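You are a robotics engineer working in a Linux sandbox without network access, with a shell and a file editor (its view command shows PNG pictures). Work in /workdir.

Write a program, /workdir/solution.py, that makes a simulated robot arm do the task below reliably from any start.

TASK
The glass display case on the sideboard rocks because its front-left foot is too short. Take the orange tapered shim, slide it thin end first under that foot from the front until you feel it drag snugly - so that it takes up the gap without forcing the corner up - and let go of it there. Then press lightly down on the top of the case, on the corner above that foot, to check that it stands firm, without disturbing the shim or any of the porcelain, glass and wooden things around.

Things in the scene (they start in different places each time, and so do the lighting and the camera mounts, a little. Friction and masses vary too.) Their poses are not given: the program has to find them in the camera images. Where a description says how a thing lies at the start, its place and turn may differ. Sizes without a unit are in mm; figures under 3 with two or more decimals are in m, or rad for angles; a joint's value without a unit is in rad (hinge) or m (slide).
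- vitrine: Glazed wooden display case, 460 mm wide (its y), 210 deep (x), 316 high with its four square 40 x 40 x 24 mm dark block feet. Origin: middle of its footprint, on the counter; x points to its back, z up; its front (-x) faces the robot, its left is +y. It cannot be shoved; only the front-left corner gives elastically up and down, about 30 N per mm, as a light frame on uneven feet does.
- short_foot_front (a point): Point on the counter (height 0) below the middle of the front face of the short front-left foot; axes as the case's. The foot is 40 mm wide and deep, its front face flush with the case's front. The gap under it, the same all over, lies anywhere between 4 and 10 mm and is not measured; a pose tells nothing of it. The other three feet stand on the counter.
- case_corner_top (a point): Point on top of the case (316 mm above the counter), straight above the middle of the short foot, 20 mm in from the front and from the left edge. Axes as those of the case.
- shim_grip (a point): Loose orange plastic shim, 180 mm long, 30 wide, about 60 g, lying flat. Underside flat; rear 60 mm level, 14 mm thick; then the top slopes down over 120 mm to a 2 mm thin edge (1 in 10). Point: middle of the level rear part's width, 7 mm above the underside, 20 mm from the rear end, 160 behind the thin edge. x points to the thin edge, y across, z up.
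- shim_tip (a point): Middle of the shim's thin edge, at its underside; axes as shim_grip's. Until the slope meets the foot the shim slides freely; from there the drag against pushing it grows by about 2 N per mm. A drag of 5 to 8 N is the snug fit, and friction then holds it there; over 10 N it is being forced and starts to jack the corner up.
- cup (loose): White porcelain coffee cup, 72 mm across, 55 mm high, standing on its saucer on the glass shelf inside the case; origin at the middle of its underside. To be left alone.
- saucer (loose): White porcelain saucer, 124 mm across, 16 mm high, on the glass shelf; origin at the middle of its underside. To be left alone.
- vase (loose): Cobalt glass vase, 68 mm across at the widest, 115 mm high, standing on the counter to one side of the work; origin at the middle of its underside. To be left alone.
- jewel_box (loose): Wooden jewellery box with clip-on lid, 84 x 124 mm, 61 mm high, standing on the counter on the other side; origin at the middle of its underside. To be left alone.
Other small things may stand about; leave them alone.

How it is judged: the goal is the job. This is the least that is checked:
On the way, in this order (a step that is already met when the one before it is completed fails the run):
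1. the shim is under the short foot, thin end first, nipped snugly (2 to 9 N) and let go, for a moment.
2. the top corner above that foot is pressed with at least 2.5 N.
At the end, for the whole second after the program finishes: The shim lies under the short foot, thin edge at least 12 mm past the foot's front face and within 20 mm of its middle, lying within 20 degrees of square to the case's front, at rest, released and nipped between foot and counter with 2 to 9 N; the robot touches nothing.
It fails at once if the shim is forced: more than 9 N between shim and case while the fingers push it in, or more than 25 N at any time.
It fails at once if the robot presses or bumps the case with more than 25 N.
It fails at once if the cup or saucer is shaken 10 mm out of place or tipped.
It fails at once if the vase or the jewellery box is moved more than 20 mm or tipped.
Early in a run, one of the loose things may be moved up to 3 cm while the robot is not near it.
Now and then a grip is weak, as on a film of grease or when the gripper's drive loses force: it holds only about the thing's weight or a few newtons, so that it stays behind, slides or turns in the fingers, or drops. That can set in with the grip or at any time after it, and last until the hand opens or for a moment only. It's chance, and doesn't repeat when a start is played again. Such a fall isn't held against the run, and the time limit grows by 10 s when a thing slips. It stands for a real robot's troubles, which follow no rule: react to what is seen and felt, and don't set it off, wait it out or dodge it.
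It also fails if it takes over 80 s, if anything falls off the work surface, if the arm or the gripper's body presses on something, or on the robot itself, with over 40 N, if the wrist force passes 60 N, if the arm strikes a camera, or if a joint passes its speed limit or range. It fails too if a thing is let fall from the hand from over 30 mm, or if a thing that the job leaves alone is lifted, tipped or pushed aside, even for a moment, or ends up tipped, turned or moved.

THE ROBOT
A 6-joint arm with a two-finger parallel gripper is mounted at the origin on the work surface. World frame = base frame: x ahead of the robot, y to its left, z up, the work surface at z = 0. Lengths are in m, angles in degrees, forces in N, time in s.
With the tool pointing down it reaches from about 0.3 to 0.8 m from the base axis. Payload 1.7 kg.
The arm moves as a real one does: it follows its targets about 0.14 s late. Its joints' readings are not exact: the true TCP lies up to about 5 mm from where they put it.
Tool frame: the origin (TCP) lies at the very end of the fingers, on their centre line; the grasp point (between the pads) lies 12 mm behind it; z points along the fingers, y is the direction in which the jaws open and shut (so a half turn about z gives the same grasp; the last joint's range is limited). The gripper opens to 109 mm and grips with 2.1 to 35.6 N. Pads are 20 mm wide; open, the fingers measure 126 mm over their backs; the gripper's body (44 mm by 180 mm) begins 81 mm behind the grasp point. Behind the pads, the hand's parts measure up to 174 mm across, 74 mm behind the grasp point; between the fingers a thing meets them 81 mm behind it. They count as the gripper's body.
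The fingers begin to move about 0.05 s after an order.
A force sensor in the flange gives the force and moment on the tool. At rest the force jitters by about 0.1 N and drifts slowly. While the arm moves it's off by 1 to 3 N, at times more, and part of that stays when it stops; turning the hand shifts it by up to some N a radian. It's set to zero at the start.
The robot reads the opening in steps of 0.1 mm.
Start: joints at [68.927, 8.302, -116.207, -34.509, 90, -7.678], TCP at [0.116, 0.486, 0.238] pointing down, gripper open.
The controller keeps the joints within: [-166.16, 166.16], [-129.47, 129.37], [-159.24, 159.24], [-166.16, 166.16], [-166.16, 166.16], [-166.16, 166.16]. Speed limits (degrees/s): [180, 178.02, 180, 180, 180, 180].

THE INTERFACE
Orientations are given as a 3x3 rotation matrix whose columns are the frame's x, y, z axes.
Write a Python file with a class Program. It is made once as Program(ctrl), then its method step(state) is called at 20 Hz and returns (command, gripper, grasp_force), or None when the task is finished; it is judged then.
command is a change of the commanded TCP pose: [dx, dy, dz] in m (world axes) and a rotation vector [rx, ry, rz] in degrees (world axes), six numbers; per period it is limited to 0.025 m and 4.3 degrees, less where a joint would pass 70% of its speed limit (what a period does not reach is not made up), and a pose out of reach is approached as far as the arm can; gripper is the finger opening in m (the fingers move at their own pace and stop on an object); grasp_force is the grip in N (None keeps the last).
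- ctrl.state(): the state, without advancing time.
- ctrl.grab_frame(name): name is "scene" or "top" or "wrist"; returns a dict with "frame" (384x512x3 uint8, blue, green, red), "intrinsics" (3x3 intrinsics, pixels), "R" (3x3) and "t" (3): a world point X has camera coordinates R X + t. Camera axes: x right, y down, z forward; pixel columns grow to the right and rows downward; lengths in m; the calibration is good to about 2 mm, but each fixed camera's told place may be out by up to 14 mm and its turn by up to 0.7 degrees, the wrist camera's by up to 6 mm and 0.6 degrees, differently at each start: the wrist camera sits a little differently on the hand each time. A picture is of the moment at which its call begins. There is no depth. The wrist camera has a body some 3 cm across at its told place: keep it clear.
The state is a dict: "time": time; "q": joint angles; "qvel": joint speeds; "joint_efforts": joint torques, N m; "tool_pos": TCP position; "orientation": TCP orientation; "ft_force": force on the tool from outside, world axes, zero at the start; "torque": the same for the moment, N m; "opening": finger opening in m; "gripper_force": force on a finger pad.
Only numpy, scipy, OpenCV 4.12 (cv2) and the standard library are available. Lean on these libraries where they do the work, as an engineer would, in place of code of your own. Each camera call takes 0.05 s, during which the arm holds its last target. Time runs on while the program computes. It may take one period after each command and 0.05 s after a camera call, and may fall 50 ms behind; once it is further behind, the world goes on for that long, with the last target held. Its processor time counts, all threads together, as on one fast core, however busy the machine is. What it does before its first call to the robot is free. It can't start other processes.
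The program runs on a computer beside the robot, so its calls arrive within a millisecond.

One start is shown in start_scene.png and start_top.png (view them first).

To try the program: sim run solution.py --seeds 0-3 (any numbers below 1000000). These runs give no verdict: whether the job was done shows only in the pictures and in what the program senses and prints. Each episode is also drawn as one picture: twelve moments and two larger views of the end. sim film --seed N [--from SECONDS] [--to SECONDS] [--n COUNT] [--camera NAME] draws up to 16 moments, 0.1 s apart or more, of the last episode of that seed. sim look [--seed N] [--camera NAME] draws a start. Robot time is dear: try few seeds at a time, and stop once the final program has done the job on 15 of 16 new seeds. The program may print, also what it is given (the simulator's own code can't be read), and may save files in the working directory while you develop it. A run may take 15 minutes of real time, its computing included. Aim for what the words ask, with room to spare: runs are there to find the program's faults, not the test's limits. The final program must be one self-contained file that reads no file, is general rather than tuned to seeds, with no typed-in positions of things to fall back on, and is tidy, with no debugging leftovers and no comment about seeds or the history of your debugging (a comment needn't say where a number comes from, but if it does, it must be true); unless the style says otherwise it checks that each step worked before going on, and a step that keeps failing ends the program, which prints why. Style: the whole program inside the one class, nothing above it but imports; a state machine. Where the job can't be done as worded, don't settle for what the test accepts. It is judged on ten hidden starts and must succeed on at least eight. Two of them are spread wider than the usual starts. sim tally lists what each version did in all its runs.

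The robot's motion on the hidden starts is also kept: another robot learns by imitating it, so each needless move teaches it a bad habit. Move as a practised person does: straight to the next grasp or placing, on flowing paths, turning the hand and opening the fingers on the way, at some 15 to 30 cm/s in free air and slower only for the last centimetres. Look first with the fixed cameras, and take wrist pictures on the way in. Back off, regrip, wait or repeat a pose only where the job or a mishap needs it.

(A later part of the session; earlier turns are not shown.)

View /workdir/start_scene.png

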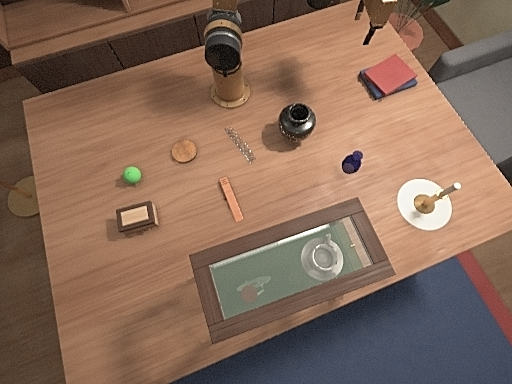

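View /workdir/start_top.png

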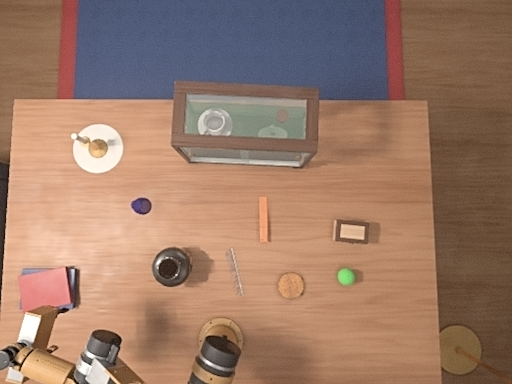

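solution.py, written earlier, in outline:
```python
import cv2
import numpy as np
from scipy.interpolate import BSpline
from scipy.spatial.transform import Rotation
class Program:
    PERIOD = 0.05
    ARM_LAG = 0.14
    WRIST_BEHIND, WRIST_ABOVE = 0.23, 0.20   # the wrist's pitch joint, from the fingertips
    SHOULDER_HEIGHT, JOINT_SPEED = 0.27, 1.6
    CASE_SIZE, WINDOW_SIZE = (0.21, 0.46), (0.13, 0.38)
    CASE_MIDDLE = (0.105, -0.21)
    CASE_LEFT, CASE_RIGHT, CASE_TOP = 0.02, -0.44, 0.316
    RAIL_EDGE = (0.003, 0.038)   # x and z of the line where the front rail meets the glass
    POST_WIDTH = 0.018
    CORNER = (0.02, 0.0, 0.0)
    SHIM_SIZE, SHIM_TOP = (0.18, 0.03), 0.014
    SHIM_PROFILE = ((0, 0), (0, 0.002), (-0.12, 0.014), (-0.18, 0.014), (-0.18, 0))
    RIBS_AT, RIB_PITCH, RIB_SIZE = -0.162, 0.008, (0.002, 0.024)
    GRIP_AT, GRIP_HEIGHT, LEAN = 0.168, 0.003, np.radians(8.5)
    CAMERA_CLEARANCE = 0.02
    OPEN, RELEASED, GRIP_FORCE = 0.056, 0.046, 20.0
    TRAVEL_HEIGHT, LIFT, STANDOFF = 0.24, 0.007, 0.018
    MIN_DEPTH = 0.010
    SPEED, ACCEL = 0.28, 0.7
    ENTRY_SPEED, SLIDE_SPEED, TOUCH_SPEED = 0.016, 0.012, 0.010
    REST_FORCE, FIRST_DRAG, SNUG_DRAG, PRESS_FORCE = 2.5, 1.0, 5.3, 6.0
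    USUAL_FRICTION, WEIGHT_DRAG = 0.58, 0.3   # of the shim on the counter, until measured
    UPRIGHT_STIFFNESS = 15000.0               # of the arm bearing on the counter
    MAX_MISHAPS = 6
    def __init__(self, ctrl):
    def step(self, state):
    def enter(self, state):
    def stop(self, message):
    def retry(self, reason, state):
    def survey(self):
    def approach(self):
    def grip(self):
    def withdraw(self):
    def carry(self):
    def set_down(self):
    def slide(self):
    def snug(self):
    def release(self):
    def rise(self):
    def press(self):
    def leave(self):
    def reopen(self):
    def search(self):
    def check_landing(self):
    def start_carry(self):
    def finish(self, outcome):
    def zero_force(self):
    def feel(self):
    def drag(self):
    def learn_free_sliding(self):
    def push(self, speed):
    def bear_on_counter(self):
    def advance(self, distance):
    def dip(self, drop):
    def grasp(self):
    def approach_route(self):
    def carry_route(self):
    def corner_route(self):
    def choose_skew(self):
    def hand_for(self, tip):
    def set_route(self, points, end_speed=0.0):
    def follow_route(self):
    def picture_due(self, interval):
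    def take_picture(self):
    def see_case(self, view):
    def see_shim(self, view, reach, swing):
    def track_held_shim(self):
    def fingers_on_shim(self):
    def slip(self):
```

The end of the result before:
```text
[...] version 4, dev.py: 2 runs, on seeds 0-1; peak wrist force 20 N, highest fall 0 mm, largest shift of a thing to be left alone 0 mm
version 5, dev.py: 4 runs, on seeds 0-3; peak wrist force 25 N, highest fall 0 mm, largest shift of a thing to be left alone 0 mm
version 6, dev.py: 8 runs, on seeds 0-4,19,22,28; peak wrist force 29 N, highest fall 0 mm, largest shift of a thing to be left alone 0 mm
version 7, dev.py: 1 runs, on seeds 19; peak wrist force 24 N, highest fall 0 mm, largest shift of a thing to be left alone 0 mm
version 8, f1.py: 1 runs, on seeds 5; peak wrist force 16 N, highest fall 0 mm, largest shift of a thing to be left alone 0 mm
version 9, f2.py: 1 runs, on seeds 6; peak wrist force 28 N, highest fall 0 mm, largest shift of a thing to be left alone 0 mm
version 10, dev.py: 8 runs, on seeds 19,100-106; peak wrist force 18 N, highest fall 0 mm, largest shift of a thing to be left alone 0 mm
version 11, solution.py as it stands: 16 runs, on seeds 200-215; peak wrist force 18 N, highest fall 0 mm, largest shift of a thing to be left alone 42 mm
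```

```bash
cd /workdir && sim look --seed 211 --camera top; sim look --help; cat cap.py; ls pics/look*|tail -3; ls -t pics | head -3
```

```text
picture: /workdir/pics/look_25.png
usage: sim look [-h] [--seed SEED] [--camera CAMERA]

options:
  -h, --help       show this help message and exit
  --seed SEED
  --camera CAMERA
import numpy as np, pickle, os, glob
class Program:
    def __init__(s, ctrl):
        s.c=ctrl
    def step(s, st):
        d={n:s.c.grab_frame(n) for n in ('scene','top','wrist')}
        d['state']=st
        k=len(glob.glob('/workdir/data/start_*.pkl'))
        pickle.dump(d,open('/workdir/data/start_%02d_%d.pkl'%(k,os.getpid()),'wb'))
        np.set_printoptions(precision=4,suppress=True)
        for n in ('scene','top','wrist'):
            f=d[n]; R=np.array(f['R']); print(n,-R.T@np.array(f['t']),R.ravel(),np.array(f['intrinsics']).ravel())
        print(st)
        return None
pics/look_7.png
pics/look_8.png
pics/look_9.png
look_25.png
part_3_211.png
part_2_215.png
```

View /workdir/pics/look_25.png

View /workdir/pics/part_3_211.png

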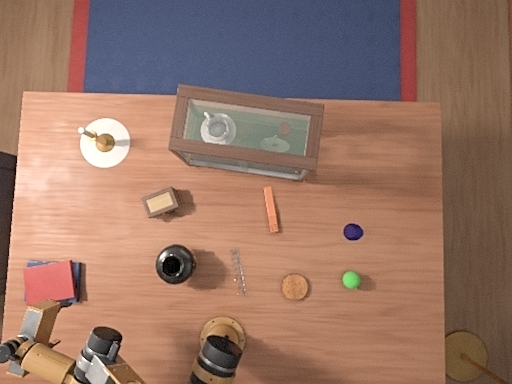

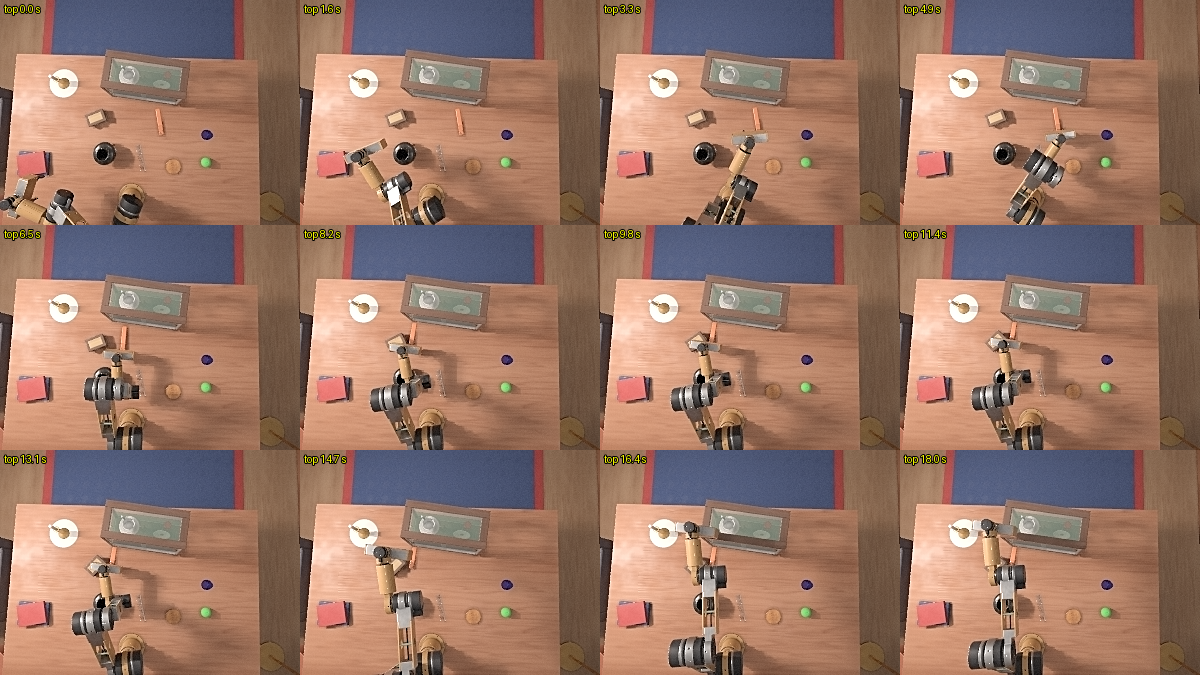

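```bash
cd /workdir && cat > capa.py <<'E'

_B=Program
class Program(_B):
    def grip(s): s.stop('captured')
E
cat solution.py devtail.py capa.py > dev.py; sim run dev.py --seeds 211 | tail -5
cat > bx.py <<'E'
import pickle,glob,cv2,numpy as np,sys
from solution import Program
P=Program(None)
seen=set();T=[]
for f in sorted(glob.glob('data/run_*.pkl'),key=lambda s:int(s.split('_')[1]))[::-1]:
    tag=f.split('_')[2]
    if tag in seen: continue
    seen.add(tag)
    log,fr=pickle.load(open(f,'rb'))
    top=fr[0]
    case,_=P.find_case(top)
    pl=P.plan_view(top,top['frame'],P.compose(case,(-0.15,0,0)),0.3,0.002,0.061)
    pl=np.ascontiguousarray(pl.transpose(1,0,2)[::-1,::-1])
    cv2.line(pl,(150,75),(150,170),(0,255,0),1)
    cv2.putText(pl,f[9:],(5,15),0,0.5,(255,255,255))
    T.append(pl)
while len(T)%6: T.append(T[0]*0)
cv2.imwrite('pics/m.png',np.vstack([np.hstack(T[i:i+6]) for i in range(0,len(T),6)]))
E
python3 bx.py
```

View /workdir/pics/m.png

```text
    captured
    /workdir/data/run_35_125663.pkl
    survey@0.0 approach@0.1 grip@4.7
seed 211 drawn, picture: /workdir/pics/film_52_211.png
1 run
```

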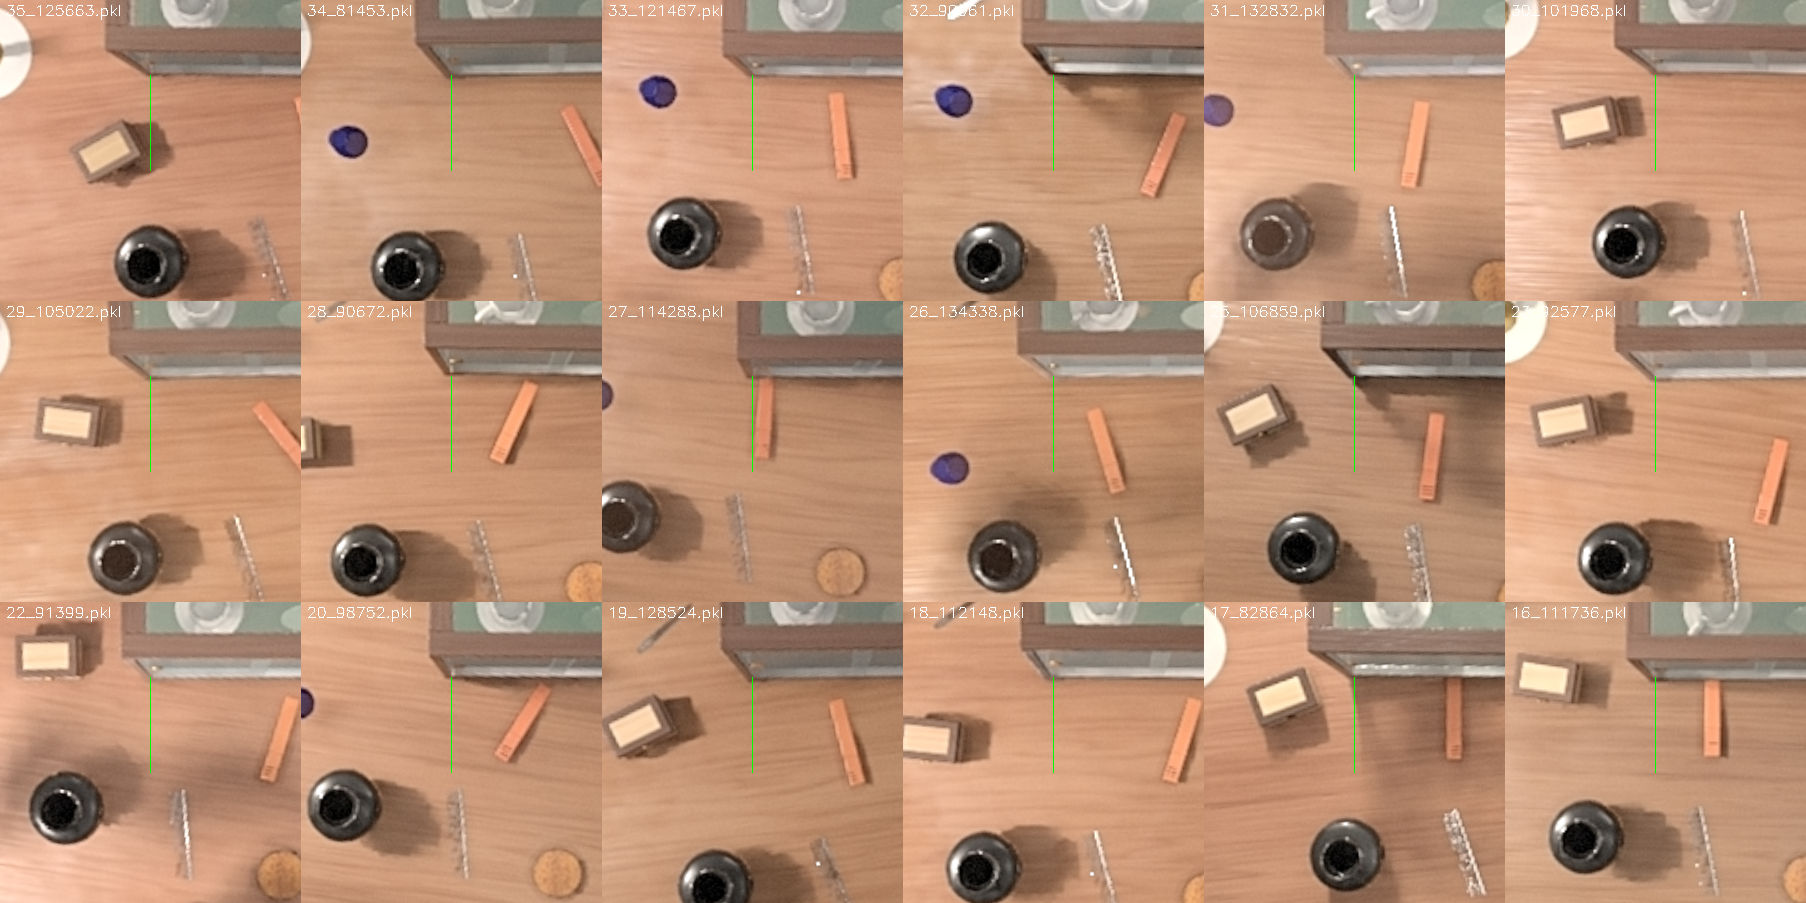

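```bash
cd /workdir && mkdir -p looks && time (for s in $(seq 400 459); do f=$(sim look --seed $s --camera top | sed 's/picture: //'); mv $f looks/$s.png; done); python3 -c "
import cv2;print(cv2.imread('looks/400.png').shape)"
```

```bash
cd /workdir && cat > bx2.py <<'E'
import pickle,glob,cv2,numpy as np,sys,time
from solution import Program
P=Program(None)
seen=set();T=[]
for f in sorted(glob.glob('data/run_*.pkl'),key=lambda s:int(s.split('_')[1]))[::-1]:
    tag=f.split('_')[2]
    if tag in seen: continue
    seen.add(tag)
    log,fr=pickle.load(open(f,'rb'))
    top=fr[0]
    case,_=P.find_case(top)
    t=time.process_time()
    pose,sc=P.find_rectangle(top,P.brightness(top),P.compose(case,(-0.15,-0.15,0)),0.6,0.005,0.061,(0.052,0.092),(0.084,0.124),np.radians(np.arange(-90,90,10)))
    t=time.process_time()-t
    print(f,(P.relative(case,pose)*[1e3,1e3,57.3]).round(),round(sc,2),round(t,3),(-np.array(top['R']).T@top['t']).round(3))
    pl=P.plan_view(top,top['frame'],pose,0.1,0.001,0.061)
    cv2.rectangle(pl,(58,38),(142,162),(0,255,0),1)
    T.append(pl)
while len(T)%6: T.append(T[0]*0)
cv2.imwrite('pics/m.png',np.vstack([np.hstack(T[i:i+6]) for i in range(0,len(T),6)]))
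E
python3 bx2.py
```

View /workdir/pics/m.png

```text
(384, 512, 3)

real	2m10.440s
user	0m1.935s
sys	0m0.595s
```

```text
data/run_35_125663.pkl [-155.   80.   20.] 0.41 0.016 [ 0.451 -0.12   1.342]
data/run_34_81453.pkl [-185. -585.   10.] 0.62 0.013 [ 0.443 -0.095  1.333]
data/run_33_121467.pkl [-165. -530.  -10.] 0.56 0.012 [ 0.465 -0.108  1.337]
data/run_32_90061.pkl [-270. -535.  -10.] 0.63 0.011 [ 0.439 -0.132  1.36 ]
data/run_31_132832.pkl [-255. -490.    0.] 0.42 0.011 [ 0.461 -0.136  1.358]
data/run_30_101968.pkl [-95. 140.  10.] 0.51 0.01 [ 0.444 -0.112  1.332]
data/run_29_105022.pkl [-90. 165. -10.] 0.42 0.011 [ 0.446 -0.123  1.378]
data/run_28_90672.pkl [-125.  335.    0.] 0.46 0.011 [ 0.452 -0.11   1.342]
data/run_27_114288.pkl [-240. -435.  -20.] 0.53 0.011 [ 0.471 -0.108  1.355]
data/run_26_134338.pkl [-135. -600.  -10.] 0.51 0.011 [ 0.467 -0.118  1.355]
data/run_25_106859.pkl [-75. 205.  20.] 0.52 0.01 [ 0.443 -0.094  1.347]
data/run_23_92577.pkl [-670.  300.  -30.] 0.46 0.011 [ 0.461 -0.107  1.368]
data/run_22_91399.pkl [-535.  375.   70.] 0.49 0.011 [ 0.433 -0.121  1.339]
data/run_20_98752.pkl [-210. -465.   10.] 0.51 0.011 [ 0.432 -0.117  1.356]
data/run_19_128524.pkl [-95. 230.  30.] 0.52 0.011 [ 0.448 -0.09   1.371]
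data/run_18_112148.pkl [-125.  250.  -10.] 0.43 0.01 [ 0.457 -0.116  1.342]
data/run_17_82864.pkl [-40. 145.  20.] 0.57 0.011 [ 0.429 -0.103  1.357]
data/run_16_111736.pkl [  0. 220. -10.] 0.44 0.01 [ 0.46  -0.106  1.37 ]
```

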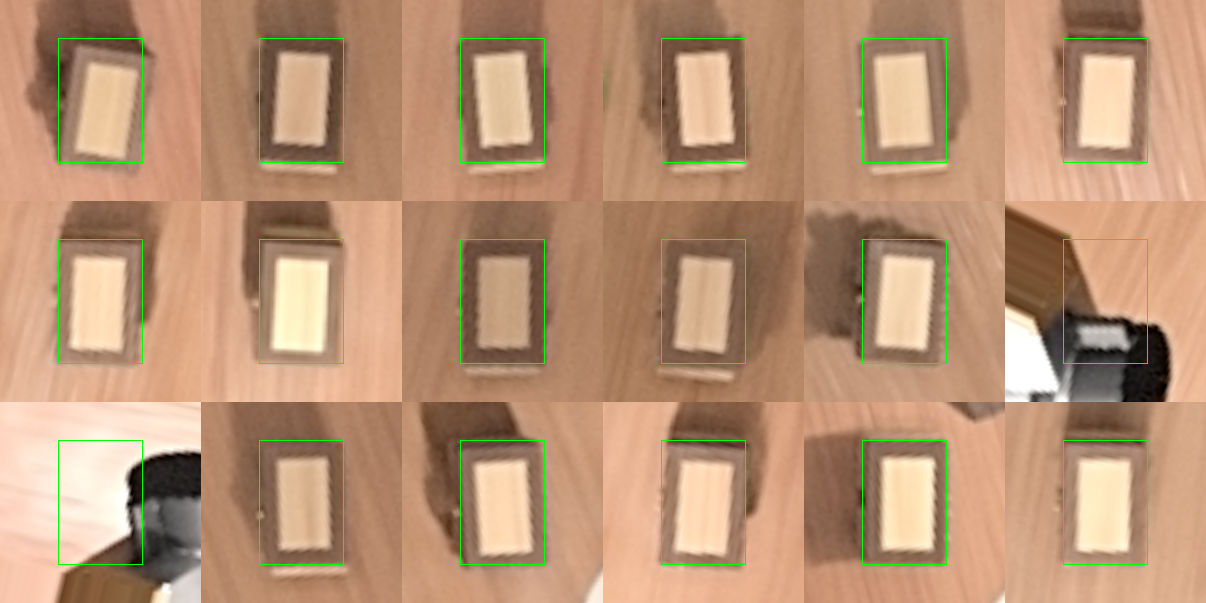

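```bash
cd /workdir && cat > bx2.py <<'E'
import pickle,glob,cv2,numpy as np,sys,time
from solution import Program
P=Program(None)
seen=set();T=[];V=[]
for f in sorted(glob.glob('data/run_*.pkl'),key=lambda s:int(s.split('_')[1]))[::-1]:
    tag=f.split('_')[2]
    if tag in seen: continue
    seen.add(tag)
    log,fr=pickle.load(open(f,'rb'))
    V.append((f[9:11],{k:fr[0][k] for k in('frame','R','t','intrinsics')}))
for f in sorted(glob.glob('looks/*.png')): V.append((f[6:9],dict(V[5][1],frame=cv2.imread(f))))
pickle.dump(V,open('tops.pkl','wb'))
for f,top in V:
    case,_=P.find_case(top)
    b=P.brightness(top); im=np.tanh((b-cv2.GaussianBlur(b,(0,0),5))/0.1)
    pose,sc=P.find_rectangle(top,im,P.compose(case,(-0.15,-0.15,0)),0.6,0.004,0.061,(0.052,0.092),(0.084,0.124),np.radians(np.arange(-90,90,6)))
    shim=P.find_shim(top,P.compose(case,(-0.15,-0.21,0)),0.48,np.radians(88))
    g=P.compose(shim,(-0.168,0,0))
    fr=top['frame'].astype(int); bl=np.float32(fr[...,0]-fr[...,2]>15); 
    pl=P.plan_view(top,bl,(0.4,0,0),0.45,0.004,0.08); pl[:,int((0.45+0.33)/0.004):]=0;pl[:,:70]=0
    pl=cv2.GaussianBlur(pl,(0,0),6); v=np.array(cv2.minMaxLoc(pl)[3])*0.004-0.45+(0.4,0)
    v=np.r_[v,0]
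    r=lambda a,b:(P.relative(a,b)*[1e3,1e3,57.3]).round().astype(int)
    print(f,round(sc,2),'box/foot',r(case,pose),'box/grip',r(g,pose),'vase/foot',r(case,v)[:2],'vase/grip',r(g,v)[:2],'shim',r(case,shim))
    pl=P.plan_view(top,top['frame'],pose,0.1,0.0015,0.061)
    cv2.rectangle(pl,(39,25),(95,108),(0,255,0),1)
    T.append(pl)
while len(T)%13: T.append(T[0]*0)
cv2.imwrite('pics/m.png',np.vstack([np.hstack(T[i:i+13]) for i in range(0,len(T),13)]))
E
python3 bx2.py
```

View /workdir/pics/m.png

```text
35 1.18 box/foot [-154   90   30] box/grip [158 410  14] vase/foot [-169 -607] vase/grip [ -48 -256] shim [ -31 -301   16]
34 1.69 box/foot [-186 -586   12] box/grip [-116 -255  -16] vase/foot [-135  212] vase/grip [303 426] shim [ -55 -228   28]
33 1.62 box/foot [-166 -534  -12] box/grip [   5 -352  -16] vase/foot [-33 191] vase/grip [188 362] shim [ -28 -172    4]
32 1.69 box/foot [-270 -538  -12] box/grip [ 104 -334   12] vase/foot [-51 198] vase/grip [  5 427] shim [ -76 -259  -24]
31 1.54 box/foot [-258 -490    0] box/grip [   6 -382    8] vase/foot [-70 291] vase/grip [ 83 418] shim [ -45 -135   -8]
30 1.59 box/foot [-94 138  12] box/grip [-164  506   40] vase/foot [-224 -577] vase/grip [  57 -186] shim [ -39 -464  -28]
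29 1.43 box/foot [-90 166  -6] box/grip [377 313 -46] vase/foot [-665 -613] vase/grip [-564   86] shim [ -49 -208   40]
28 1.49 box/foot [-126  338    0] box/grip [-151  406   24] vase/foot [-230 -480] vase/grip [  87 -383] shim [   0 -163  -24]
27 1.67 box/foot [-238 -434  -18] box/grip [ -49 -422  -14] vase/foot [-34 327] vase/grip [102 352] shim [  8 -28  -4]
26 1.65 box/foot [-134 -598   -6] box/grip [ -47 -480  -22] vase/foot [-190  212] vase/grip [122 314] shim [-59 -77  16]
25 1.38 box/foot [-78 206  24] box/grip [107 368  32] vase/foot [-191 -544] vase/grip [ 100 -391] shim [ -69 -167   -8]
23 1.51 box/foot [-90 186  12] box/grip [ 79 433  28] vase/foot [-350 -570] vase/grip [  38 -366] shim [-123 -255  -16]
22 1.43 box/foot [ 42 210   0] box/grip [101 502  16] vase/foot [-678 -409] vase/grip [-421 -292] shim [ -31 -291  -16]
20 1.55 box/foot [-210 -466    6] box/grip [ 142 -337   38] vase/foot [-47 316] vase/grip [-134  413] shim [ -10 -194  -32]
19 1.47 box/foot [-98 234  24] box/grip [222 400   8] vase/foot [-198 -537] vase/grip [ -87 -314] shim [ -39 -165   16]
18 1.39 box/foot [-122  254   -6] box/grip [-64 496  10] vase/foot [-266 -461] vase/grip [  -6 -231] shim [ -35 -287  -16]
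17 1.6 box/foot [-38 146  18] box/grip [122 344  18] vase/foot [-122 -614] vase/grip [  38 -416] shim [   8 -198    0]
16 1.45 box/foot [ -2 222  -6] box/grip [162 336  -6] vase/foot [-677 -471] vase/grip [-513 -357] shim [   4 -114    0]
400 1.59 box/foot [-58 158 -36] box/grip [171 350 -40] vase/foot [-187 -520] vase/grip [  -5 -317] shim [ -36 -192    4]
401 1.38 box/foot [-62 238 -36] box/grip [150 341 -44] vase/foot [-165 -441] vase/grip [ -46 -317] shim [  3 -97   8]
402 1.67 box/foot [-206 -622   -6] box/grip [ 140 -195    6] vase/foot [-110  149] vase/grip [ 74 579] shim [-138 -437  -12]
403 1.62 box/foot [-70 206  -6] box/grip [-51 367  18] vase/foot [-188 -529] vase/grip [ 141 -352] shim [ -20 -219  -24]
404 1.63 box/foot [-214 -538  -18] box/grip [ -24 -380  -14] vase/foot [-87 207] vase/grip [ 51 372] shim [   4 -172   -4]
405 1.61 box/foot [-218 -434   12] box/grip [-123 -225   -8] vase/foot [-47 252] vase/grip [272 362] shim [ -21 -123   20]
406 1.09 box/foot [-118  254  -18] box/grip [-46 411  -6] vase/foot [-171 -534] vase/grip [  66 -371] shim [   6 -193  -12]
407 1.68 box/foot [-206 -462  -18] box/grip [  54 -228  -18] vase/foot [-139  258] vase/grip [121 492] shim [ -92 -234    0]
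408 1.66 box/foot [-206 -582  -18] box/grip [  -9 -415  -14] vase/foot [-103  245] vase/grip [ 36 417] shim [   0 -180   -4]
409 1.62 box/foot [-126 -558    6] box/grip [ 159 -355   22] vase/foot [-99 269] vase/grip [-43 447] shim [ -19 -219  -16]
410 1.28 box/foot [-146  142   24] box/grip [223 443   0] vase/foot [-164 -612] vase/grip [-101 -238] shim [ -16 -285   24]
411 1.41 box/foot [-98 134   6] box/grip [163 372  -2] vase/foot [-253 -552] vase/grip [ -86 -286] shim [ -41 -233    8]
412 1.35 box/foot [-142  178  -24] box/grip [124 385 -32] vase/foot [-638 -569] vase/grip [-471 -285] shim [ -45 -197    8]
413 1.27 box/foot [-126  238    0] box/grip [206 468 -20] vase/foot [-232 -450] vase/grip [-129 -142] shim [  -1 -215   20]
414 1.57 box/foot [-210 -410   12] box/grip [  55 -258   24] vase/foot [-177  300] vase/grip [-60 442] shim [ -46 -181  -12]
415 1.64 box/foot [-114 -646   12] box/grip [ -74 -322  -12] vase/foot [-119  151] vase/grip [246 408] shim [ -24 -253   24]
416 1.47 box/foot [-18 214 -12] box/grip [296 436 -32] vase/foot [-152 -491] vase/grip [ -71 -181] shim [  11 -239   20]
417 1.49 box/foot [-134  250    6] box/grip [199 497 -14] vase/foot [-185 -510] vase/grip [-109 -200] shim [   7 -227   20]
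418 1.26 box/foot [-130  178   24] box/grip [235 320  -4] vase/foot [-156 -591] vase/grip [-149 -347] shim [ -39 -136   28]
419 1.28 box/foot [-138  218   12] box/grip [ 66 396  16] vase/foot [-152 -517] vase/grip [ 103 -338] shim [ -64 -184   -4]
420 1.32 box/foot [-38 242 -24] box/grip [ 46 520  -4] vase/foot [-147 -528] vase/grip [ 207 -240] shim [-101 -289  -20]
421 1.58 box/foot [-266 -506  -12] box/grip [  19 -262    0] vase/foot [-33 233] vase/grip [ 93 509] shim [ -66 -281  -12]
422 1.55 box/foot [-230 -558  -18] box/grip [-119 -310  -30] vase/foot [-94 165] vase/grip [164 369] shim [ -14 -195   12]
423 1.48 box/foot [-222 -474   36] box/grip [ -18 -228   36] vase/foot [-72 286] vase/grip [132 532] shim [ -36 -246    0]
424 1.59 box/foot [ -82 -598    6] box/grip [  -1 -267  -18] vase/foot [-88 211] vase/grip [323 475] shim [ -36 -285   24]
425 1.3 box/foot [-198 -418    6] box/grip [ -30 -256    6] vase/foot [-23 317] vase/grip [145 479] shim [   0 -162    0]
426 1.6 box/foot [-150 -538   24] box/grip [ 127 -227   40] vase/foot [-71 204] vase/grip [ -2 508] shim [ -47 -331  -16]
427 1.45 box/foot [-86 214  18] box/grip [120 507  26] vase/foot [-244 -540] vase/grip [  69 -262] shim [-109 -295   -8]
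428 1.49 box/foot [-30 146 -12] box/grip [320 384 -32] vase/foot [-136 -531] vase/grip [ -11 -215] shim [ -41 -267   20]
429 1.6 box/foot [-62 346   0] box/grip [-41 515  16] vase/foot [-203 -391] vase/grip [  27 -232] shim [  -3 -207  -16]
430 1.57 box/foot [-134 -474   12] box/grip [ 131 -287   20] vase/foot [-195  293] vase/grip [-37 464] shim [ -57 -195   -8]
431 1.72 box/foot [-298 -514    0] box/grip [  24 -309   20] vase/foot [-50 307] vase/grip [-23 547] shim [ -57 -273  -20]
432 1.46 box/foot [-98 270  12] box/grip [ 98 456   8] vase/foot [-228 -469] vase/grip [ -83 -273] shim [   4 -180    4]
433 1.57 box/foot [-234 -534   12] box/grip [ -79 -220   -8] vase/foot [-83 202] vase/grip [315 420] shim [ -77 -243   20]
434 1.54 box/foot [-202 -474  -12] box/grip [  18 -380   -4] vase/foot [-146  229] vase/grip [-25 324] shim [  -1 -119   -8]
435 1.71 box/foot [-262 -566    0] box/grip [ 108 -210   28] vase/foot [-117  128] vase/grip [-90 471] shim [-111 -408  -28]
436 1.24 box/foot [-26 210  12] box/grip [162 436  20] vase/foot [-722 -461] vase/grip [-433 -325] shim [ -81 -223   -8]
437 1.55 box/foot [ 18 174   0] box/grip [378 334 -16] vase/foot [-268 -576] vase/grip [-103 -308] shim [ -91 -205   16]
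438 1.54 box/foot [-226 -506    6] box/grip [  44 -238   30] vase/foot [-81 228] vase/grip [-122  491] shim [ -16 -339  -24]
439 1.49 box/foot [-130  246   12] box/grip [-54 445  36] vase/foot [-248 -468] vase/grip [ 128 -256] shim [-108 -251  -24]
440 1.52 box/foot [-130 -534   18] box/grip [ -27 -207    2] vase/foot [-78 220] vase/grip [231 503] shim [   1 -281   16]
441 1.17 box/foot [-138 -674    6] box/grip [ -47 -337   -6] vase/foot [-98  92] vase/grip [152 404] shim [   2 -299   12]
442 1.57 box/foot [ -86 -570   -6] box/grip [  37 -425  -18] vase/foot [-169  228] vase/grip [122 373] shim [ -46 -127   12]
443 1.19 box/foot [-50 282 -12] box/grip [ -4 430   4] vase/foot [-666 -388] vase/grip [-411 -384] shim [  -3 -179  -16]
444 1.63 box/foot [-214 -574   12] box/grip [ 106 -316   28] vase/foot [-109  230] vase/grip [-14 485] shim [ -67 -287  -16]
445 1.6 box/foot [-250 -558  -24] box/grip [ -12 -336  -16] vase/foot [-60 228] vase/grip [ 67 469] shim [ -25 -251   -8]
446 1.4 box/foot [-58 274  -6] box/grip [-43 552  10] vase/foot [-199 -497] vase/grip [  34 -228] shim [  -7 -315  -16]
447 1.65 box/foot [-298 -606   18] box/grip [  20 -333   34] vase/foot [-63 145] vase/grip [ 38 453] shim [ -63 -327  -16]
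448 1.7 box/foot [-158 -622    0] box/grip [ -89 -237  -20] vase/foot [-73 202] vase/grip [273 508] shim [   3 -311   20]
449 1.13 box/foot [-58 186 -30] box/grip [241 379 -50] vase/foot [-154 -567] vase/grip [-106 -296] shim [   3 -195   20]
450 1.59 box/foot [-254 -586  -18] box/grip [ -38 -340  -18] vase/foot [-36 225] vase/grip [180 471] shim [ -48 -246    0]
451 1.64 box/foot [-102  138   18] box/grip [209 329  10] vase/foot [-189 -600] vase/grip [  20 -390] shim [ -97 -193    8]
452 1.76 box/foot [-186 -434    0] box/grip [ -12 -266   -8] vase/foot [-651 -412] vase/grip [-469 -179] shim [ -45 -145    8]
453 1.4 box/foot [-94 198  -6] box/grip [ 53 502   6] vase/foot [-185 -500] vase/grip [ 109 -200] shim [ -86 -317  -12]
454 1.37 box/foot [-90 190 -42] box/grip [ 58 421 -30] vase/foot [-319 -556] vase/grip [ -11 -357] shim [ -70 -245  -12]
455 1.6 box/foot [-262 -554   18] box/grip [  82 -433   38] vase/foot [-124  204] vase/grip [-47 327] shim [ -33 -177  -20]
456 1.7 box/foot [-174 -654  -18] box/grip [  30 -369  -26] vase/foot [-154  149] vase/grip [162 423] shim [ -89 -269    8]
457 1.65 box/foot [-174 -594    0] box/grip [ -85 -365  -16] vase/foot [-74 216] vase/grip [234 386] shim [ -31 -173   16]
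458 1.57 box/foot [-146  122   24] box/grip [186 389   8] vase/foot [-165 -547] vase/grip [ -17 -248] shim [ -55 -257   16]
459 1.66 box/foot [-102 -558  -18] box/grip [  84 -316  -14] vase/foot [-202  238] vase/grip [-71 471] shim [   4 -248   -4]
```

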